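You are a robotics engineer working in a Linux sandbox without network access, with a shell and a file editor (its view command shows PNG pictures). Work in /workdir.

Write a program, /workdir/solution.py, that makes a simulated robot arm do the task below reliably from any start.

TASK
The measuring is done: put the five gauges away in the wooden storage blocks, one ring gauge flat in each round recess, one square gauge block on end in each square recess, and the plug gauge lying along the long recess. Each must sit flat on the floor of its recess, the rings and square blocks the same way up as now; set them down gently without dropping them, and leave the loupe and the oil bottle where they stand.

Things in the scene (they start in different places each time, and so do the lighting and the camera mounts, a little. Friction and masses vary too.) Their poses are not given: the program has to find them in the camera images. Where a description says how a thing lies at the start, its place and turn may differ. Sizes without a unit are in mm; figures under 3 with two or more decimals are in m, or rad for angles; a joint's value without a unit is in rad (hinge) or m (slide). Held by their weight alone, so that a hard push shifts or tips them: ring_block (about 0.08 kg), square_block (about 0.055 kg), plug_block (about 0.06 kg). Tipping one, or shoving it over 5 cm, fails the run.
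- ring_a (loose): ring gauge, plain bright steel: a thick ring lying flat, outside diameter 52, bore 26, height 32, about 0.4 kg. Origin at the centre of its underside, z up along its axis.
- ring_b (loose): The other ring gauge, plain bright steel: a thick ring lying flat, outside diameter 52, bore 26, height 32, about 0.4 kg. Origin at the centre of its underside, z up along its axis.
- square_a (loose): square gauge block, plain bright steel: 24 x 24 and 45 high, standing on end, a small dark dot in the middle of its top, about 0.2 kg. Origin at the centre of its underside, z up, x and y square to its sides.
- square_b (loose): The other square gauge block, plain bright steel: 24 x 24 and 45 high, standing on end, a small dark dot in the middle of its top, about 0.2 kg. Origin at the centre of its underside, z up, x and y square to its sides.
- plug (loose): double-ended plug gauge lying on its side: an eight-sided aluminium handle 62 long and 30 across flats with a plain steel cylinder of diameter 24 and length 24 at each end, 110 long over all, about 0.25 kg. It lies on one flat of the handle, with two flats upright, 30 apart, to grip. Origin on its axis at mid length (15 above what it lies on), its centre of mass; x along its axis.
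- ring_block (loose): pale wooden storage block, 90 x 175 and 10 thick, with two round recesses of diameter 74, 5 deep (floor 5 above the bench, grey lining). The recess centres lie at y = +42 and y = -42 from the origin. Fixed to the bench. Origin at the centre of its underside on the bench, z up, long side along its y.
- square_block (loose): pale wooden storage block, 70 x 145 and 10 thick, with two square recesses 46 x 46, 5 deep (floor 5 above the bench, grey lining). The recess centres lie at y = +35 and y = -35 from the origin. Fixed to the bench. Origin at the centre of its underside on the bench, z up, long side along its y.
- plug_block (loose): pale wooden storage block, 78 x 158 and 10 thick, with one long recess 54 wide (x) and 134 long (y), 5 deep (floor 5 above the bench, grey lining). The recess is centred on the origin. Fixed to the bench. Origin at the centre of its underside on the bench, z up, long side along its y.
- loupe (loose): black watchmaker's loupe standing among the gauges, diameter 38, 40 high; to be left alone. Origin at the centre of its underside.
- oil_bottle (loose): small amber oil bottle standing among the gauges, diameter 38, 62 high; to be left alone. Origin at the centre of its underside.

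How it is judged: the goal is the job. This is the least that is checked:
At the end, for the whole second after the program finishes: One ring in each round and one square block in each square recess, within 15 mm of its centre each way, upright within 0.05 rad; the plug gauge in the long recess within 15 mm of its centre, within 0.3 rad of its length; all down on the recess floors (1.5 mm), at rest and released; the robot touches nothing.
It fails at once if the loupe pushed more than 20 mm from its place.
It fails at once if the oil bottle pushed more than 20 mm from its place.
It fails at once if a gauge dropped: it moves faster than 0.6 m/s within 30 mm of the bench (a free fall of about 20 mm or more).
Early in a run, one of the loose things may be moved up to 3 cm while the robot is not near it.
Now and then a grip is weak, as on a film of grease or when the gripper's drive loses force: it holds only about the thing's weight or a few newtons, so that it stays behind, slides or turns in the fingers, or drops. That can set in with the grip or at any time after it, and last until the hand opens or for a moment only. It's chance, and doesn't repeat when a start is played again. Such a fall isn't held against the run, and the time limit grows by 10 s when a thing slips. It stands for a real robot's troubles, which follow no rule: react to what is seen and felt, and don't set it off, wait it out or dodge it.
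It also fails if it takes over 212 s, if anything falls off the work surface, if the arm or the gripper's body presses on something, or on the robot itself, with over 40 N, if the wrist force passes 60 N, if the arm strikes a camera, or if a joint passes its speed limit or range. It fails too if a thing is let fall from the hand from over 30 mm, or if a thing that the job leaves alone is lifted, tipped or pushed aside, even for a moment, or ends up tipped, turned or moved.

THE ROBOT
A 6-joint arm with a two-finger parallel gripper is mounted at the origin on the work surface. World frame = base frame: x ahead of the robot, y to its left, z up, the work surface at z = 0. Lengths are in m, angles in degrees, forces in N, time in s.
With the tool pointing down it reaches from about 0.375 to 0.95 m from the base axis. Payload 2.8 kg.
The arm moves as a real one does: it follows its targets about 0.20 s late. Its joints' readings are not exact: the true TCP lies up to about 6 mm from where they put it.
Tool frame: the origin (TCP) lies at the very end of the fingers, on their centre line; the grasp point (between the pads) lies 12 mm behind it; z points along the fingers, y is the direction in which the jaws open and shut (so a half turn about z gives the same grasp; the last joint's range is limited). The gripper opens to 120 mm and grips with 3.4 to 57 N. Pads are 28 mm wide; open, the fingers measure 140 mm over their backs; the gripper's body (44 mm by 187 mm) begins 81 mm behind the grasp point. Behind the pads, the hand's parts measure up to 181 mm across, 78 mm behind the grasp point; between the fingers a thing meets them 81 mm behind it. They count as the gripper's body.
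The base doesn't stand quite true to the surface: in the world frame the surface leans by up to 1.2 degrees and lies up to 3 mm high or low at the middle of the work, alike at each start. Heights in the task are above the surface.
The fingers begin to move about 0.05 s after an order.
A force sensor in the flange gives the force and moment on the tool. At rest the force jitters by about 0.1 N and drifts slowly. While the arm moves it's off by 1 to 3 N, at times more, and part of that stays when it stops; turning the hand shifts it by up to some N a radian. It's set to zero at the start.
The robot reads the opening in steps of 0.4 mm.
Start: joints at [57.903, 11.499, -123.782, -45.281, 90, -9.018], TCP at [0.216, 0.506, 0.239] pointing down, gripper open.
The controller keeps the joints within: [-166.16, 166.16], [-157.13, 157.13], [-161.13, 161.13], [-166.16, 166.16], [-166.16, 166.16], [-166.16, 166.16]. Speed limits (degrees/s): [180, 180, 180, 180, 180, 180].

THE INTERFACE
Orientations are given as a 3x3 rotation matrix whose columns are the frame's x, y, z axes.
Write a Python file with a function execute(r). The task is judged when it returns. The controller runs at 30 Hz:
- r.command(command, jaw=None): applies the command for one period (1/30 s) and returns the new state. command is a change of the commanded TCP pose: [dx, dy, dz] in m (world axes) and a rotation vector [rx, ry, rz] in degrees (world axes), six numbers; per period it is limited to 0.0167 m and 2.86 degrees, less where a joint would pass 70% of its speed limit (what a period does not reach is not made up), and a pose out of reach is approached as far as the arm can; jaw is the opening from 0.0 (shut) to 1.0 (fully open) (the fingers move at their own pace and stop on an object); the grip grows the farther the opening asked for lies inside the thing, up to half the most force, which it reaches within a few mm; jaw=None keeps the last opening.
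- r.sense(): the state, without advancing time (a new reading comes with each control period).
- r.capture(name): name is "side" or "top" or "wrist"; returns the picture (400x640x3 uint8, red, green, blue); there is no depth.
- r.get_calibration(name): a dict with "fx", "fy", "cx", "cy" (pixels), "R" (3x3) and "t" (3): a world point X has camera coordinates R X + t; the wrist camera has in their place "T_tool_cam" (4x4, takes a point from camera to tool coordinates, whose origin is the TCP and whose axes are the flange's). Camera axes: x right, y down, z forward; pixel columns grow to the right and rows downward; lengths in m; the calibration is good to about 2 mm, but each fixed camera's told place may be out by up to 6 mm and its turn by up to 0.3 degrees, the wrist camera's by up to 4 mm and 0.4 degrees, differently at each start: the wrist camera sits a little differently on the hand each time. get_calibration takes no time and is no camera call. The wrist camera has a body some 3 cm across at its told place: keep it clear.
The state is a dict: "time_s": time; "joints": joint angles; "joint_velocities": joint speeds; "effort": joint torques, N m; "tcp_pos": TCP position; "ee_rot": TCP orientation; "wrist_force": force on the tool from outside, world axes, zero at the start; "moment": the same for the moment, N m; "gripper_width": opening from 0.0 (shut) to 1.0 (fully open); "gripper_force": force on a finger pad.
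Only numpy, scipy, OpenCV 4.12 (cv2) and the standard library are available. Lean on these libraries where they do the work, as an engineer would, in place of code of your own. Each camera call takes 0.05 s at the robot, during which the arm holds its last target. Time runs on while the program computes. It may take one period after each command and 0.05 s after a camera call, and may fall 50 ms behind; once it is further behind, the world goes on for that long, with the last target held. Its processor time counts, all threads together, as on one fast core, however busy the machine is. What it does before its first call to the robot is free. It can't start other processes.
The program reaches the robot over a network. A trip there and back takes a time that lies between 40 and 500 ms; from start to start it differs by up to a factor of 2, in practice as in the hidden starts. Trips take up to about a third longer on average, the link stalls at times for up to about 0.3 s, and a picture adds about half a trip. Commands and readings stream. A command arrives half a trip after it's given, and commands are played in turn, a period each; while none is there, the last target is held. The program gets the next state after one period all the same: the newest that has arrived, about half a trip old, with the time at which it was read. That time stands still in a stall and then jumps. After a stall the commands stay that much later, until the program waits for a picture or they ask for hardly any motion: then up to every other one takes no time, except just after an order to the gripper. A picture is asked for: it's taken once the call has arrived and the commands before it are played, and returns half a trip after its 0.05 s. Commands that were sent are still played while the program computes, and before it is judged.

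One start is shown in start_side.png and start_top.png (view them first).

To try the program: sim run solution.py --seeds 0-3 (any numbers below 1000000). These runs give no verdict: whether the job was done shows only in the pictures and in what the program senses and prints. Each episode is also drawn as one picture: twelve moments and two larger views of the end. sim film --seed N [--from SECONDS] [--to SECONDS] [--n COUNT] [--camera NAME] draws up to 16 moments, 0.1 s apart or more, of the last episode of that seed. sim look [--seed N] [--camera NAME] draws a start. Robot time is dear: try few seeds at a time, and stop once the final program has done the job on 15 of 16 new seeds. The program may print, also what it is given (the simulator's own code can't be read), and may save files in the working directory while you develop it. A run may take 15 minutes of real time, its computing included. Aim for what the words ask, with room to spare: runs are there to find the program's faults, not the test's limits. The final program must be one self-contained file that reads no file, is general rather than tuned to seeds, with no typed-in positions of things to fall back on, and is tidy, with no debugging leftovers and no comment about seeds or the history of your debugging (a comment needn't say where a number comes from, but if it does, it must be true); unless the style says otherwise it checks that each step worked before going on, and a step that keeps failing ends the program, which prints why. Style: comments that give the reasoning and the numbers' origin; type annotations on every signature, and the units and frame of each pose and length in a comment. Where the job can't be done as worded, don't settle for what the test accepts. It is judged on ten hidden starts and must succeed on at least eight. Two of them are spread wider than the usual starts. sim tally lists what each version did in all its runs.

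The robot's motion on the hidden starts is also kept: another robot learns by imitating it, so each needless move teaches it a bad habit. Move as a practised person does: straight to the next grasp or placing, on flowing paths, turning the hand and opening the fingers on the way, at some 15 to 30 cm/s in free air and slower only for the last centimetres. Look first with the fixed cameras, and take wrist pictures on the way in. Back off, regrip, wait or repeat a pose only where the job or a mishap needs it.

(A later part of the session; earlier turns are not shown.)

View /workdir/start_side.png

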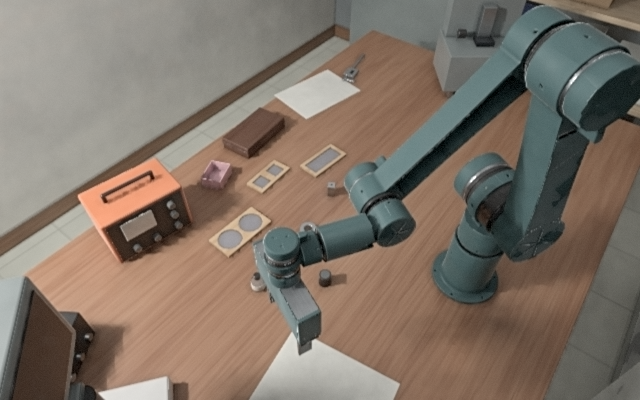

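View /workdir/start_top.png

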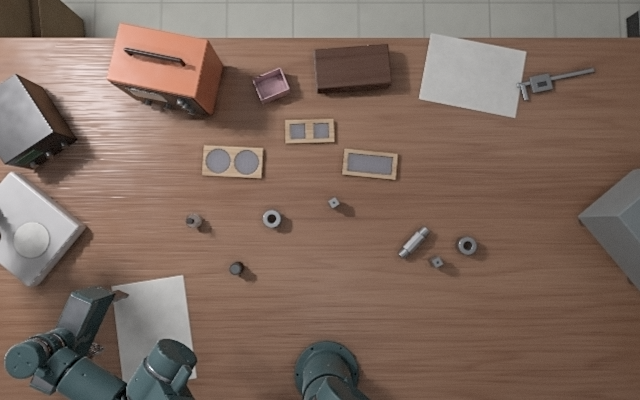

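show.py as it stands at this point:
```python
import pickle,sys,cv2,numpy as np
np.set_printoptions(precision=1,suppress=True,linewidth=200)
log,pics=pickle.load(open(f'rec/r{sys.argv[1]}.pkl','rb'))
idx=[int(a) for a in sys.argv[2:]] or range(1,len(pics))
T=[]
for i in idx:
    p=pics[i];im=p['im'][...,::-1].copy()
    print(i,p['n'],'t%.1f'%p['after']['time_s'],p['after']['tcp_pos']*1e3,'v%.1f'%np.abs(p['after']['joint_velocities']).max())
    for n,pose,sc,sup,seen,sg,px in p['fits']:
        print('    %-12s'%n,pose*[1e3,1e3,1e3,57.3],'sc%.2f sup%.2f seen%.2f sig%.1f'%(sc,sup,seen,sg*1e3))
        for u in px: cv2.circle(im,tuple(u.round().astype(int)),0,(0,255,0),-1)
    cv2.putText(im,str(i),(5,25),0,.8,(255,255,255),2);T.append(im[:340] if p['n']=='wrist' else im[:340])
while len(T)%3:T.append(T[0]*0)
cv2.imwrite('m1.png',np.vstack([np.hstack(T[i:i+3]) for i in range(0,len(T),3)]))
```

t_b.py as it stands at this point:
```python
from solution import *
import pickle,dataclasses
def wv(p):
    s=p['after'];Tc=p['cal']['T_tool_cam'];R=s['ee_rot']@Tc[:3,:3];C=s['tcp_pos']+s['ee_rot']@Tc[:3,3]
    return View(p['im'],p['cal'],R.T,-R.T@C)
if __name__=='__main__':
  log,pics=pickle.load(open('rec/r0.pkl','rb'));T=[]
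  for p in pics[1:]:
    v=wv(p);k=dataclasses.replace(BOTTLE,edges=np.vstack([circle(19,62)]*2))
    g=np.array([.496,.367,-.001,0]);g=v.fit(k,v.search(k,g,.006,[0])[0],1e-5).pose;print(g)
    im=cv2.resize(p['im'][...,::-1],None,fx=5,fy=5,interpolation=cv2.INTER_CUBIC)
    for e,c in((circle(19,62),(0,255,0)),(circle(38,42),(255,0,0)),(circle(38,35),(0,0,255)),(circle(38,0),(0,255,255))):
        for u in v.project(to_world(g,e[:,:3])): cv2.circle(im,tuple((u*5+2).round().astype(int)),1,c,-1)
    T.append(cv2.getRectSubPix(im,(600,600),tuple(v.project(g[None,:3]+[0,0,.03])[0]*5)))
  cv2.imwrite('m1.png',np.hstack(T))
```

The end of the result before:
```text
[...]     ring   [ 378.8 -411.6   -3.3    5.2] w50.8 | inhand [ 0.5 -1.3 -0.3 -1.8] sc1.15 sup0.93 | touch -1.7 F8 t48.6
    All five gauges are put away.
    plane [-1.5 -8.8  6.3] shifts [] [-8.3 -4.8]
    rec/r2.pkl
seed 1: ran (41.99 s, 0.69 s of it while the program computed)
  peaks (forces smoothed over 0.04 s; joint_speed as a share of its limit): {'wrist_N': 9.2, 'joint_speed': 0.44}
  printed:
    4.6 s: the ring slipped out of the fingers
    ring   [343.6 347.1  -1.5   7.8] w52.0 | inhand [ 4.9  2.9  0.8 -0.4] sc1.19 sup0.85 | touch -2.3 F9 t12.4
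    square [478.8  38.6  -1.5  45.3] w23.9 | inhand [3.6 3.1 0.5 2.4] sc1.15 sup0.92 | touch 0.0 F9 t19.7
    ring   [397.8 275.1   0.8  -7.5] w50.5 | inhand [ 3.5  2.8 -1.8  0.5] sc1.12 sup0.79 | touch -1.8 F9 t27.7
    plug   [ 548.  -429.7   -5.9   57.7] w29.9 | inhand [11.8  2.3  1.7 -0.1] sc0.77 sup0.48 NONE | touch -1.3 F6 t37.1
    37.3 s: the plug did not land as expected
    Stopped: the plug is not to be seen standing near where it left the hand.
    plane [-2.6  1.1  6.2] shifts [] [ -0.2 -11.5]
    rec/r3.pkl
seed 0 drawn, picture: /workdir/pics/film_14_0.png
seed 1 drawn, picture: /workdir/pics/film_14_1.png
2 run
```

```bash
cd /workdir; python3 show.py 2; cp m1.png m2.png; python3 show.py 3
```

View /workdir/m2.png

View /workdir/m1.png

View /workdir/pics/film_14_0.png

```text
1 wrist t2.2 [327.2 359.4 105.1] v1.0
    ring         [317.5 345.5  -1.7  -4.9] sc2.33 sup0.97 seen1.00 sig23.9
2 wrist t6.5 [614.5 338.   46. ] v0.7
    ring         [612.6 337.5  28.7   4.8] sc0.95 sup0.48 seen0.74 sig4.0
    ring block   [606.4 302.8  -1.3 -12.1] sc1.26 sup0.98 seen0.57 sig0.2
    square block [ 643.5  108.    -1.7 -174.2] sc1.42 sup0.82 seen0.67 sig0.6
3 wrist t11.5 [615.5 343.9  97.3] v0.5
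    ring block   [604.  302.1   0.1 -12. ] sc1.93 sup0.88 seen0.85 sig0.3
    square block [ 641.3  107.2   -0.5 -174.1] sc2.03 sup0.91 seen0.95 sig0.5
    ring         [618.2 343.8  -0.1   0.1] sc1.76 sup0.99 seen1.00 sig1.3
    ring         [619.2 343.7   2.9   5.2] sc1.82 sup0.99 seen1.00 sig28.7
4 wrist t13.4 [439.7 246.1 100.6] v1.1
    ring block   [602.8 300.5  -0.1 -11.9] sc0.95 sup0.99 seen0.40 sig0.9
    square block [ 639.3  106.7    0.  -174.1] sc1.74 sup0.87 seen0.68 sig0.9
    square       [436.7 242.5  -1.8  21.9] sc2.51 sup0.88 seen1.00 sig3.5
5 wrist t17.2 [634.3 140.6  50.2] v1.2
    square       [638.  140.5  34.4   7.4] sc1.52 sup0.87 seen0.38 sig3.6
    ring block   [606.5 301.4   0.4 -12.2] sc1.87 sup0.89 seen0.71 sig0.4
    square block [ 642.4  107.    -2.3 -174.2] sc1.71 sup0.90 seen0.76 sig0.4
    plug block   [ 630.2 -118.6   -2.9  -13.1] sc1.31 sup0.83 seen0.56 sig0.7
6 wrist t21.5 [530.1 -33.3  98. ] v0.6
    square block [ 638.5  106.1   -1.  -174.8] sc1.92 sup0.89 seen1.00 sig0.5
    plug block   [ 625.5 -119.7   -2.7  -13. ] sc1.86 sup1.00 seen0.79 sig0.3
    square       [524.7 -31.7  -3.3  53.7] sc2.50 sup0.97 seen1.00 sig3.4
7 wrist t25.2 [639.9  68.1  79.3] v2.5
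    square       [639.   66.6  62.    5.5] sc1.50 sup0.87 seen0.38 sig3.0
    ring block   [602.1 303.4   0.5 -11.2] sc1.52 sup0.91 seen0.61 sig0.5
    square block [ 641.3  110.2   -3.  -173.1] sc1.61 sup0.90 seen0.76 sig0.4
    plug block   [ 633.5 -116.3   -4.7  -11.5] sc2.02 sup0.85 seen1.00 sig0.3
    square       [641.2 144.3   0.    5.9] sc2.11 sup0.95 seen1.00 sig2.7
8 wrist t30.8 [ 341.9 -247.4   96.5] v3.2
9 wrist t31.3 [ 340.2 -248.8   96.8] v0.3
    plug         [ 338.6 -248.    -1.4   65.9] sc1.46 sup0.94 seen1.00 sig0.9
10 wrist t35.7 [ 631.7 -117.3   41.4] v1.3
    plug         [ 636.2 -103.8   28.8   80. ] sc0.80 sup0.60 seen0.68 sig0.9
    plug block   [ 633.6 -117.5   -4.4  -12.4] sc0.87 sup0.99 seen0.42 sig0.5
11 wrist t41.1 [ 381.9 -410.5   96.5] v0.8
    ring         [ 378.8 -411.6   -3.6    5.2] sc2.46 sup0.99 seen1.00 sig35.6
    loupe        [ 380.7 -324.2   -2.7   -4.1] sc0.93 sup1.00 seen0.48 sig46.1
12 wrist t46.7 [593.5 258.7  63.4] v1.4
    ring         [593.9 257.4  51.1  -5.7] sc1.15 sup0.93 seen0.73 sig1.1
    ring block   [605.  307.2  -2.8 -12.1] sc1.46 sup0.84 seen0.69 sig0.3
    square block [ 642.1  111.6   -4.1 -174. ] sc1.70 sup0.73 seen1.00 sig0.3
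    ring         [620.1 349.8   0.6  -5.2] sc1.90 sup0.99 seen1.00 sig31.9
1 wrist t2.1 [347.  361.1 105.7] v1.5
    square block [529.1 249.5  -2.1  -2.2] sc2.03 sup0.99 seen1.00 sig0.4
    ring         [345.4 344.9  -1.7  -9. ] sc2.36 sup1.00 seen1.00 sig35.4
    ring         [408.5 290.   -1.3  10.5] sc1.74 sup1.00 seen0.72 sig44.4
2 wrist t6.0 [350.4 343.5  96.1] v1.0
    square block [527.1 252.3  -0.8  -2.2] sc2.06 sup0.98 seen1.00 sig0.4
    ring         [406.3 292.2  -1.2  -7.8] sc2.07 sup1.00 seen0.88 sig30.5
    ring         [343.6 347.1  -1.5   7.8] sc2.32 sup0.99 seen1.00 sig28.4
3 wrist t10.4 [627.2 119.   45.7] v1.6
    ring         [631.6 122.6  34.5   9.1] sc1.19 sup0.85 seen0.77 sig0.9
    ring block   [ 641.3   79.1   -2.8 -168.7] sc1.45 sup0.95 seen0.73 sig0.3
    square block [538.4 250.8  -0.1  -2.2] sc0.77 sup0.68 seen0.39 sig1.2
    plug block   [ 652.  -138.9   -1.4    1.1] sc1.19 sup1.00 seen0.53 sig0.5
4 wrist t14.5 [486.3  34.6  99.5] v2.3
    ring block   [ 634.3   79.8   -3.9 -168.4] sc1.50 sup0.87 seen0.70 sig0.4
    square block [523.6 251.8  -0.1  -2. ] sc0.94 sup0.99 seen0.36 sig1.1
    plug block   [ 645.8 -140.2   -4.1    1.5] sc2.03 sup0.95 seen1.00 sig0.4
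    square       [478.8  38.6  -2.6  45.3] sc2.41 sup0.90 seen1.00 sig3.3
    oil bottle   [460.7 -22.8   6.    0.2] sc0.71 sup0.66 seen0.57 sig5.1
5 wrist t18.3 [522.2 286.2  49.3] v2.4
    square       [525.8 289.2  33.8   0.4] sc1.15 sup0.92 seen0.30 sig3.7
    ring block   [ 638.9   79.8   -3.2 -169.2] sc0.92 sup0.80 seen0.46 sig0.5
    square block [532.1 255.    0.9  -2.9] sc1.67 sup0.86 seen0.78 sig0.5
6 wrist t21.6 [409.  292.4 100. ] v0.9
    square block [527.5 254.2  -0.5  -1.9] sc1.98 sup0.81 seen1.00 sig0.4
    ring         [397.8 275.1  -0.6  -7.5] sc2.32 sup0.96 seen1.00 sig36.3
7 wrist t25.6 [644.6  39.8  60.8] v1.0
    ring         [647.9  42.8  47.    5.3] sc1.12 sup0.79 seen0.73 sig2.1
    ring block   [ 641.1   79.3   -2.8 -168.6] sc1.23 sup0.89 seen0.60 sig0.3
    plug block   [ 651.7 -139.8   -2.5    1.2] sc2.06 sup0.93 seen1.00 sig0.3
    ring         [639.5 117.4   2.5   5.7] sc1.51 sup0.92 seen0.79 sig18.8
8 wrist t30.9 [ 551.4 -424.8   98.8] v1.6
    plug         [ 548.  -429.7   -7.8   57.7] sc1.48 sup0.93 seen1.00 sig1.0
9 wrist t34.8 [ 652.2 -142.5   42.1] v1.3
    plug         [ 649.7 -130.7   33.8   91.1] sc0.77 sup0.48 seen0.59 sig1.2
    plug block   [ 647.3 -141.2   -3.1    1.1] sc0.86 sup0.98 seen0.44 sig0.5
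10 wrist t38.6 [ 646.9 -139.5   93.1] v0.6
    plug block   [ 645.5 -142.1   -2.3    1.1] sc1.98 sup0.88 seen1.00 sig0.4
    plug         [ 656.2 -137.1    7.    89.4] sc0.86 sup0.39 seen1.00 sig1.4
11 wrist t40.2 [ 646.3 -141.3  196. ] v0.6
    ring block   [ 636.6   75.8   -1.3 -168.8] sc0.73 sup0.99 seen0.38 sig1.2
    plug block   [ 646.6 -144.    -1.3    1.2] sc1.90 sup0.99 seen1.00 sig0.8
    plug         [ 657.  -139.2    1.3   86.6] sc0.85 sup0.49 seen1.00 sig3.1
```

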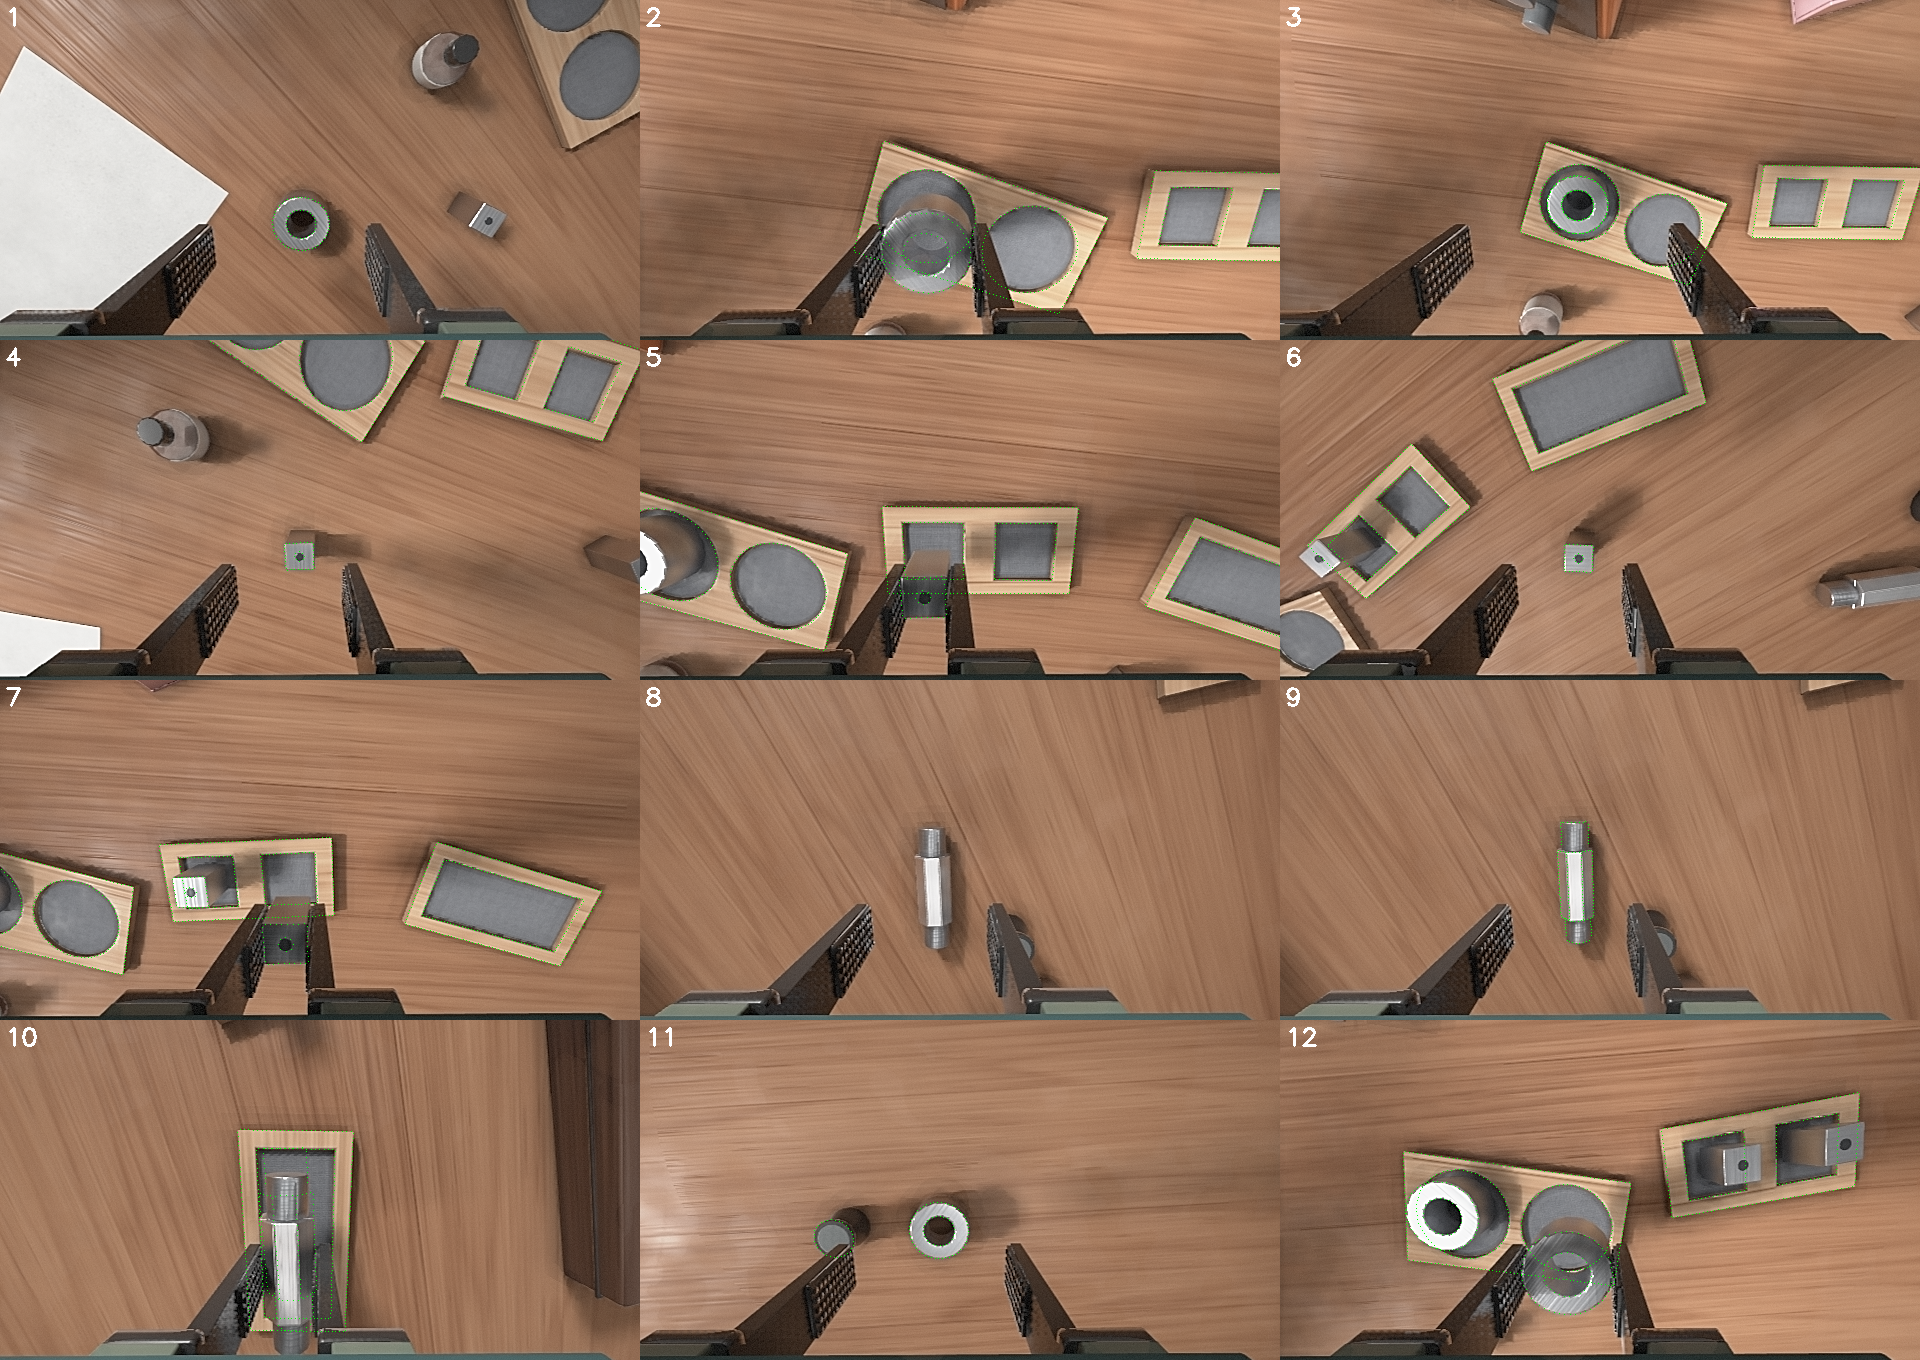

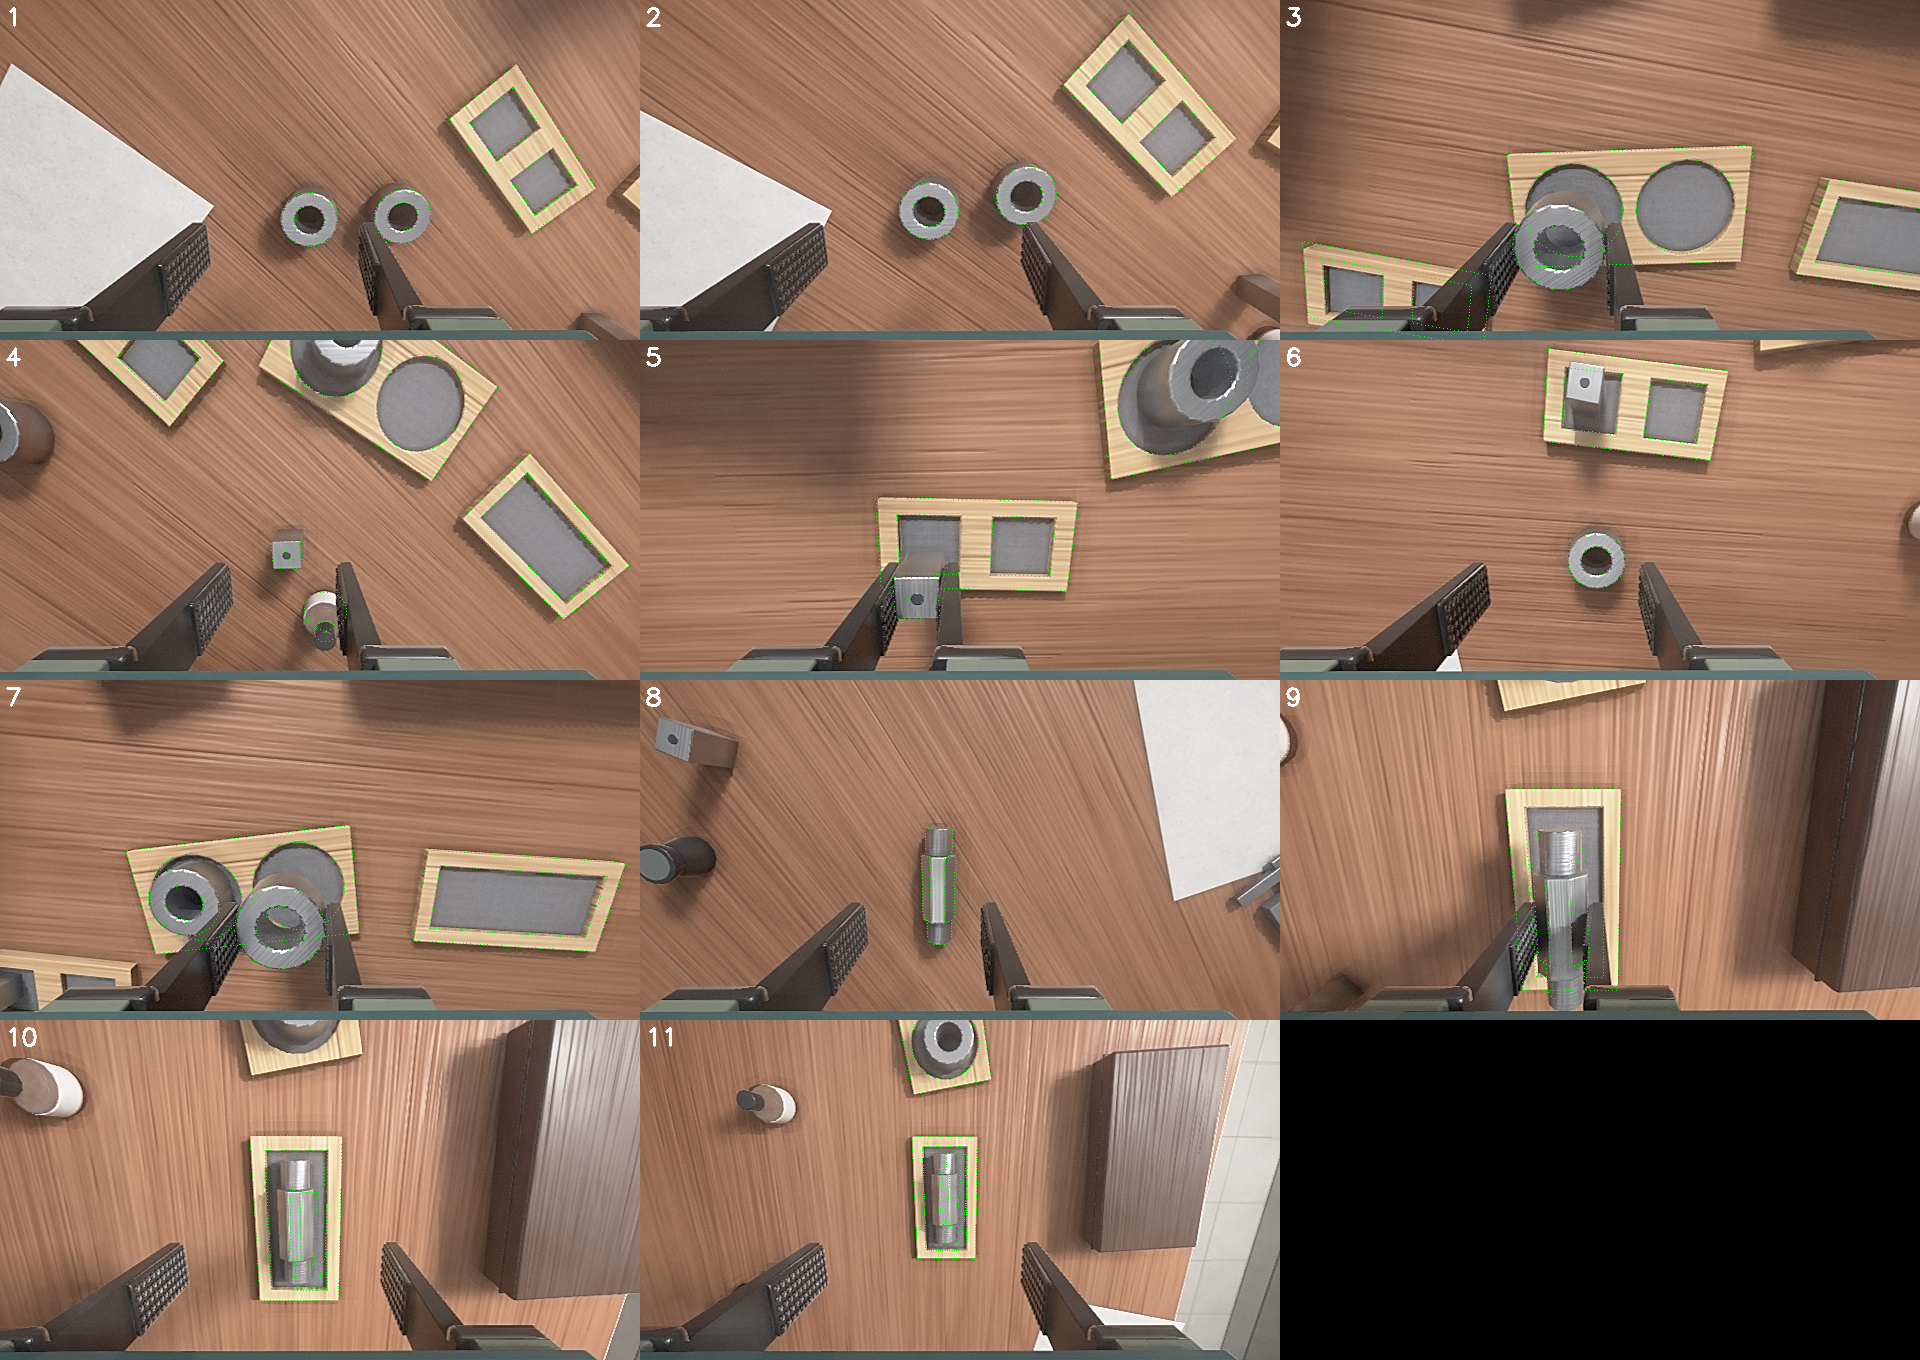

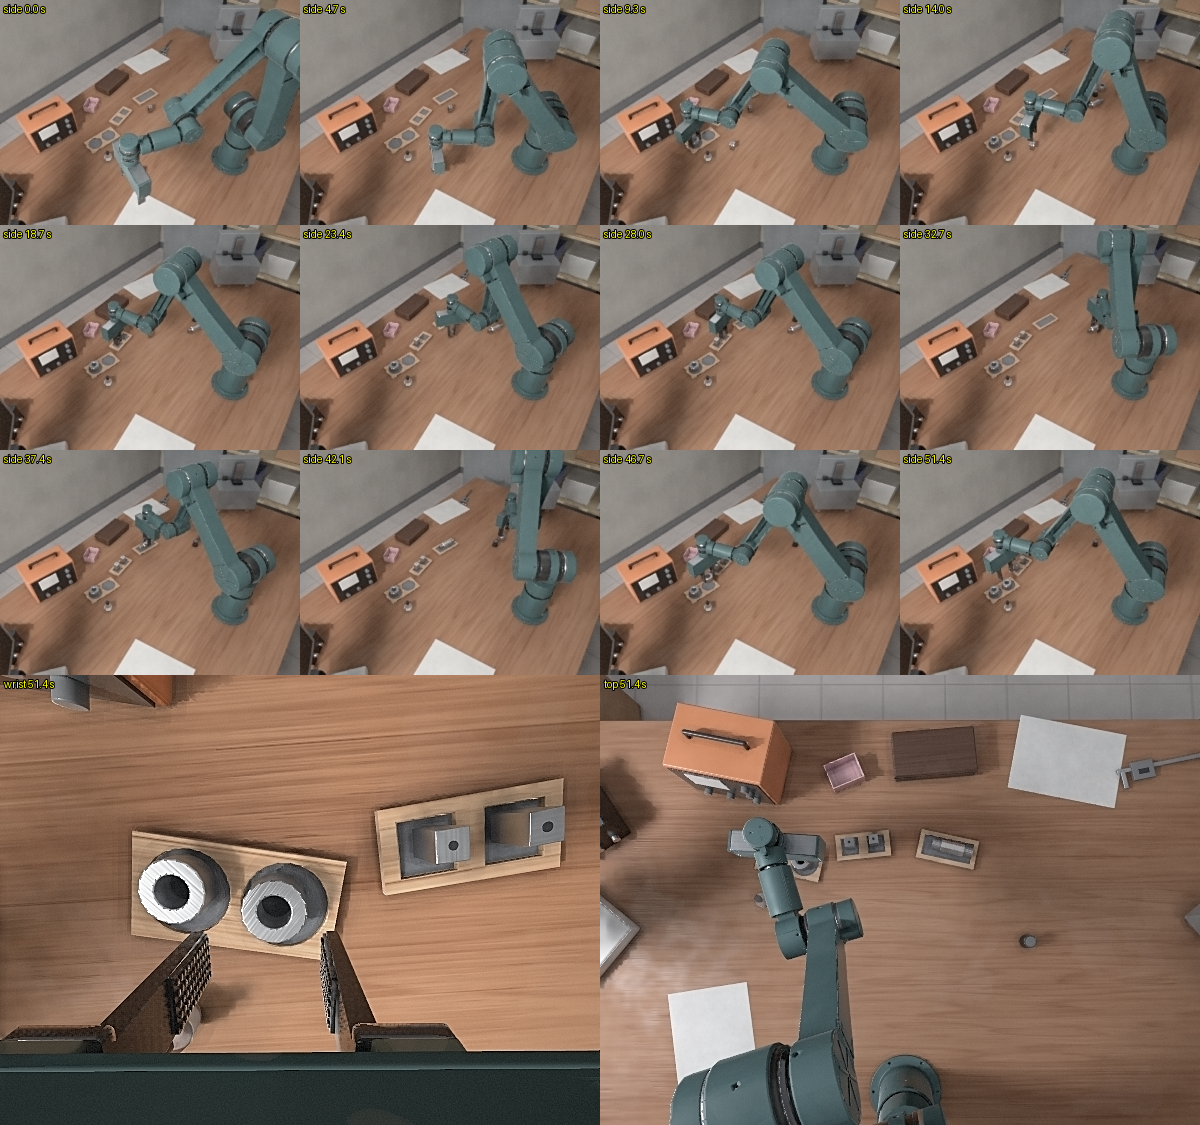

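```bash
cd /workdir; cat > t_z.py <<'E'
from t_b import *
import sys
T=[]
for n,i,name in((2,10,'plug'),(3,9,'plug'),(3,10,'plug'),(2,2,'ring')):
    log,pics=pickle.load(open(f'rec/r{n}.pkl','rb'));p=pics[i]
    im=cv2.resize(p['im'][...,::-1],None,fx=4,fy=4,interpolation=cv2.INTER_CUBIC)
    for f in p['fits']:
        if f[0]==name:
            for u in f[-1]: cv2.circle(im,tuple((u*4+1.5).round().astype(int)),1,(0,255,0),-1)
    T.append(im[480:1380,930:1400])
cv2.imwrite('m1.png',np.hstack(T))
np.set_printoptions(precision=1,suppress=True,linewidth=200)
for n in (2,3):
    log,pics=pickle.load(open(f'rec/r{n}.pkl','rb'))
    for p in pics[1:]:
        i=p['i'];fin=log[i+4][2]['tcp_pos']
        print('%.2f'%(p['after']['time_s']-log[i-1][2]['time_s']),(log[i-1][2]['tcp_pos']-fin)*1e3,(p['after']['tcp_pos']-fin)*1e3,p['after']['joint_velocities'],'%.2f'%(log[i-1][2]['time_s']-log[i-21][2]['time_s']))
log,pics=pickle.load(open(f'rec/r3.pkl','rb'))
for c,j,s in log[85:135]: print('%.2f'%s['time_s'],j,s['tcp_pos']*1e3,s['wrist_force'],'%.1f %.1f'%(s['gripper_width']*120,s['gripper_force']))
E
python3 t_z.py
```

View /workdir/m1.png

```text
0.45 [-10.1  18.4  19.1] [0.2 0.6 0.8] [-0.3  1.  -0.4 -0.7  0.2 -0.1] 0.68
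0.43 [-8.  -1.6 13.7] [-0.3 -0.2  0.2] [-0.2  0.2  0.5 -0.7  0.2  0.4] 0.66
0.45 [  2.8   1.2 -20.3] [-0.1 -0.  -0.6] [-0.1 -0.5 -0.1  0.5  0.1 -0. ] 0.67
0.42 [17.2 13.9 -0.1] [0.1 0.8 0.1] [-0.9 -0.  -1.  -1.1 -0.2 -0.6] 0.64
0.40 [-19.1   9.1   3. ] [-0.7  0.1  0.1] [-0.2  0.7  1.2  0.9 -0.1  0.5] 0.70
0.40 [11.6 20.8  0.8] [0.3 0.6 0.1] [-0.6  0.  -0.6 -0.4  0.   0.3] 0.68
0.53 [-38.3 -36.    5.5] [-0.9 -1.3  0.4] [ 1.   1.   2.   0.9 -0.1 -2.5] 0.67
0.68 [71.6 75.5 -0.8] [ 1.9  1.6 -0.3] [-2.2 -0.  -0.9 -1.2  0.1 -3.2] 0.52
1.12 [71.6 75.5 -0.8] [ 0.2  0.2 -0. ] [-0.2  0.2 -0.2 -0.3  0.   0. ] 0.52
0.42 [-21.9 -11.3  16.5] [-0.8 -0.5  0.3] [ 0.7  0.9  1.3  0.3 -0.   0.4] 0.67
0.42 [17.4 17.7 -0.5] [ 0.3  0.5 -0.1] [-0.5 -0.1  0.3 -0.5  0.1  0.8] 0.68
0.45 [ -9.3 -38.4  16.2] [-0.2 -1.2  0.3] [ 0.9  0.9  1.4  0.  -0.1  0.9] 0.66
0.31 [-6.5 10.7 12.6] [0.1 0.7 1.2] [-0.6  1.5 -0.5 -1.5  0.2 -0.3] 0.67
0.33 [15.2 -8.5  1.5] [ 1.1 -0.5  0.1] [ 1.  -0.  -0.4 -0.2 -0.1  0.9] 0.67
0.31 [-12.7   8.7   9.4] [-1.1  0.4  0.1] [-0.4  0.9  1.6  0.1 -0.1 -0.6] 0.68
0.30 [11.7  5.5  0.1] [ 0.9 -0.1  0.1] [-0.5 -0.1 -1.5 -1.7 -0.1 -2.3] 0.67
0.30 [ -3.7 -13.    1.6] [-0.7 -0.6  0.5] [0.3 1.1 1.8 0.9 0.  2.4] 0.68
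0.33 [14.2 -2.8  0.2] [ 0.9 -0.3  0.1] [ 0.8 -0.1 -0.9 -0.8  0.  -0.4] 0.67
0.37 [-11.3   9.5  10. ] [-0.5  0.4  0.2] [-0.4  0.4  1.   0.1 -0.  -0.3] 0.66
0.33 [ 2.4 15.2  3.8] [-0.1  0.7  0.8] [-0.5  1.4  1.1  0.5  0.  -1.6] 0.68
0.30 [ -6.3 -10.2  -0.3] [ 0.5 -0.8  1.6] [ 0.6  1.3  0.1  0.4  0.2 -0.1] 0.67
0.34 [  3.3  -1.1 -10. ] [ 0.1  0.  -0.6] [-0.1 -0.6 -0.2  0.6 -0.3 -0.1] 0.68
Traceback (most recent call last):
  File "/workdir/t_z.py", line 16, in <module>
    i=p['i'];fin=log[i+4][2]['tcp_pos']
                 ~~~^^^^^
IndexError: list index out of range
```

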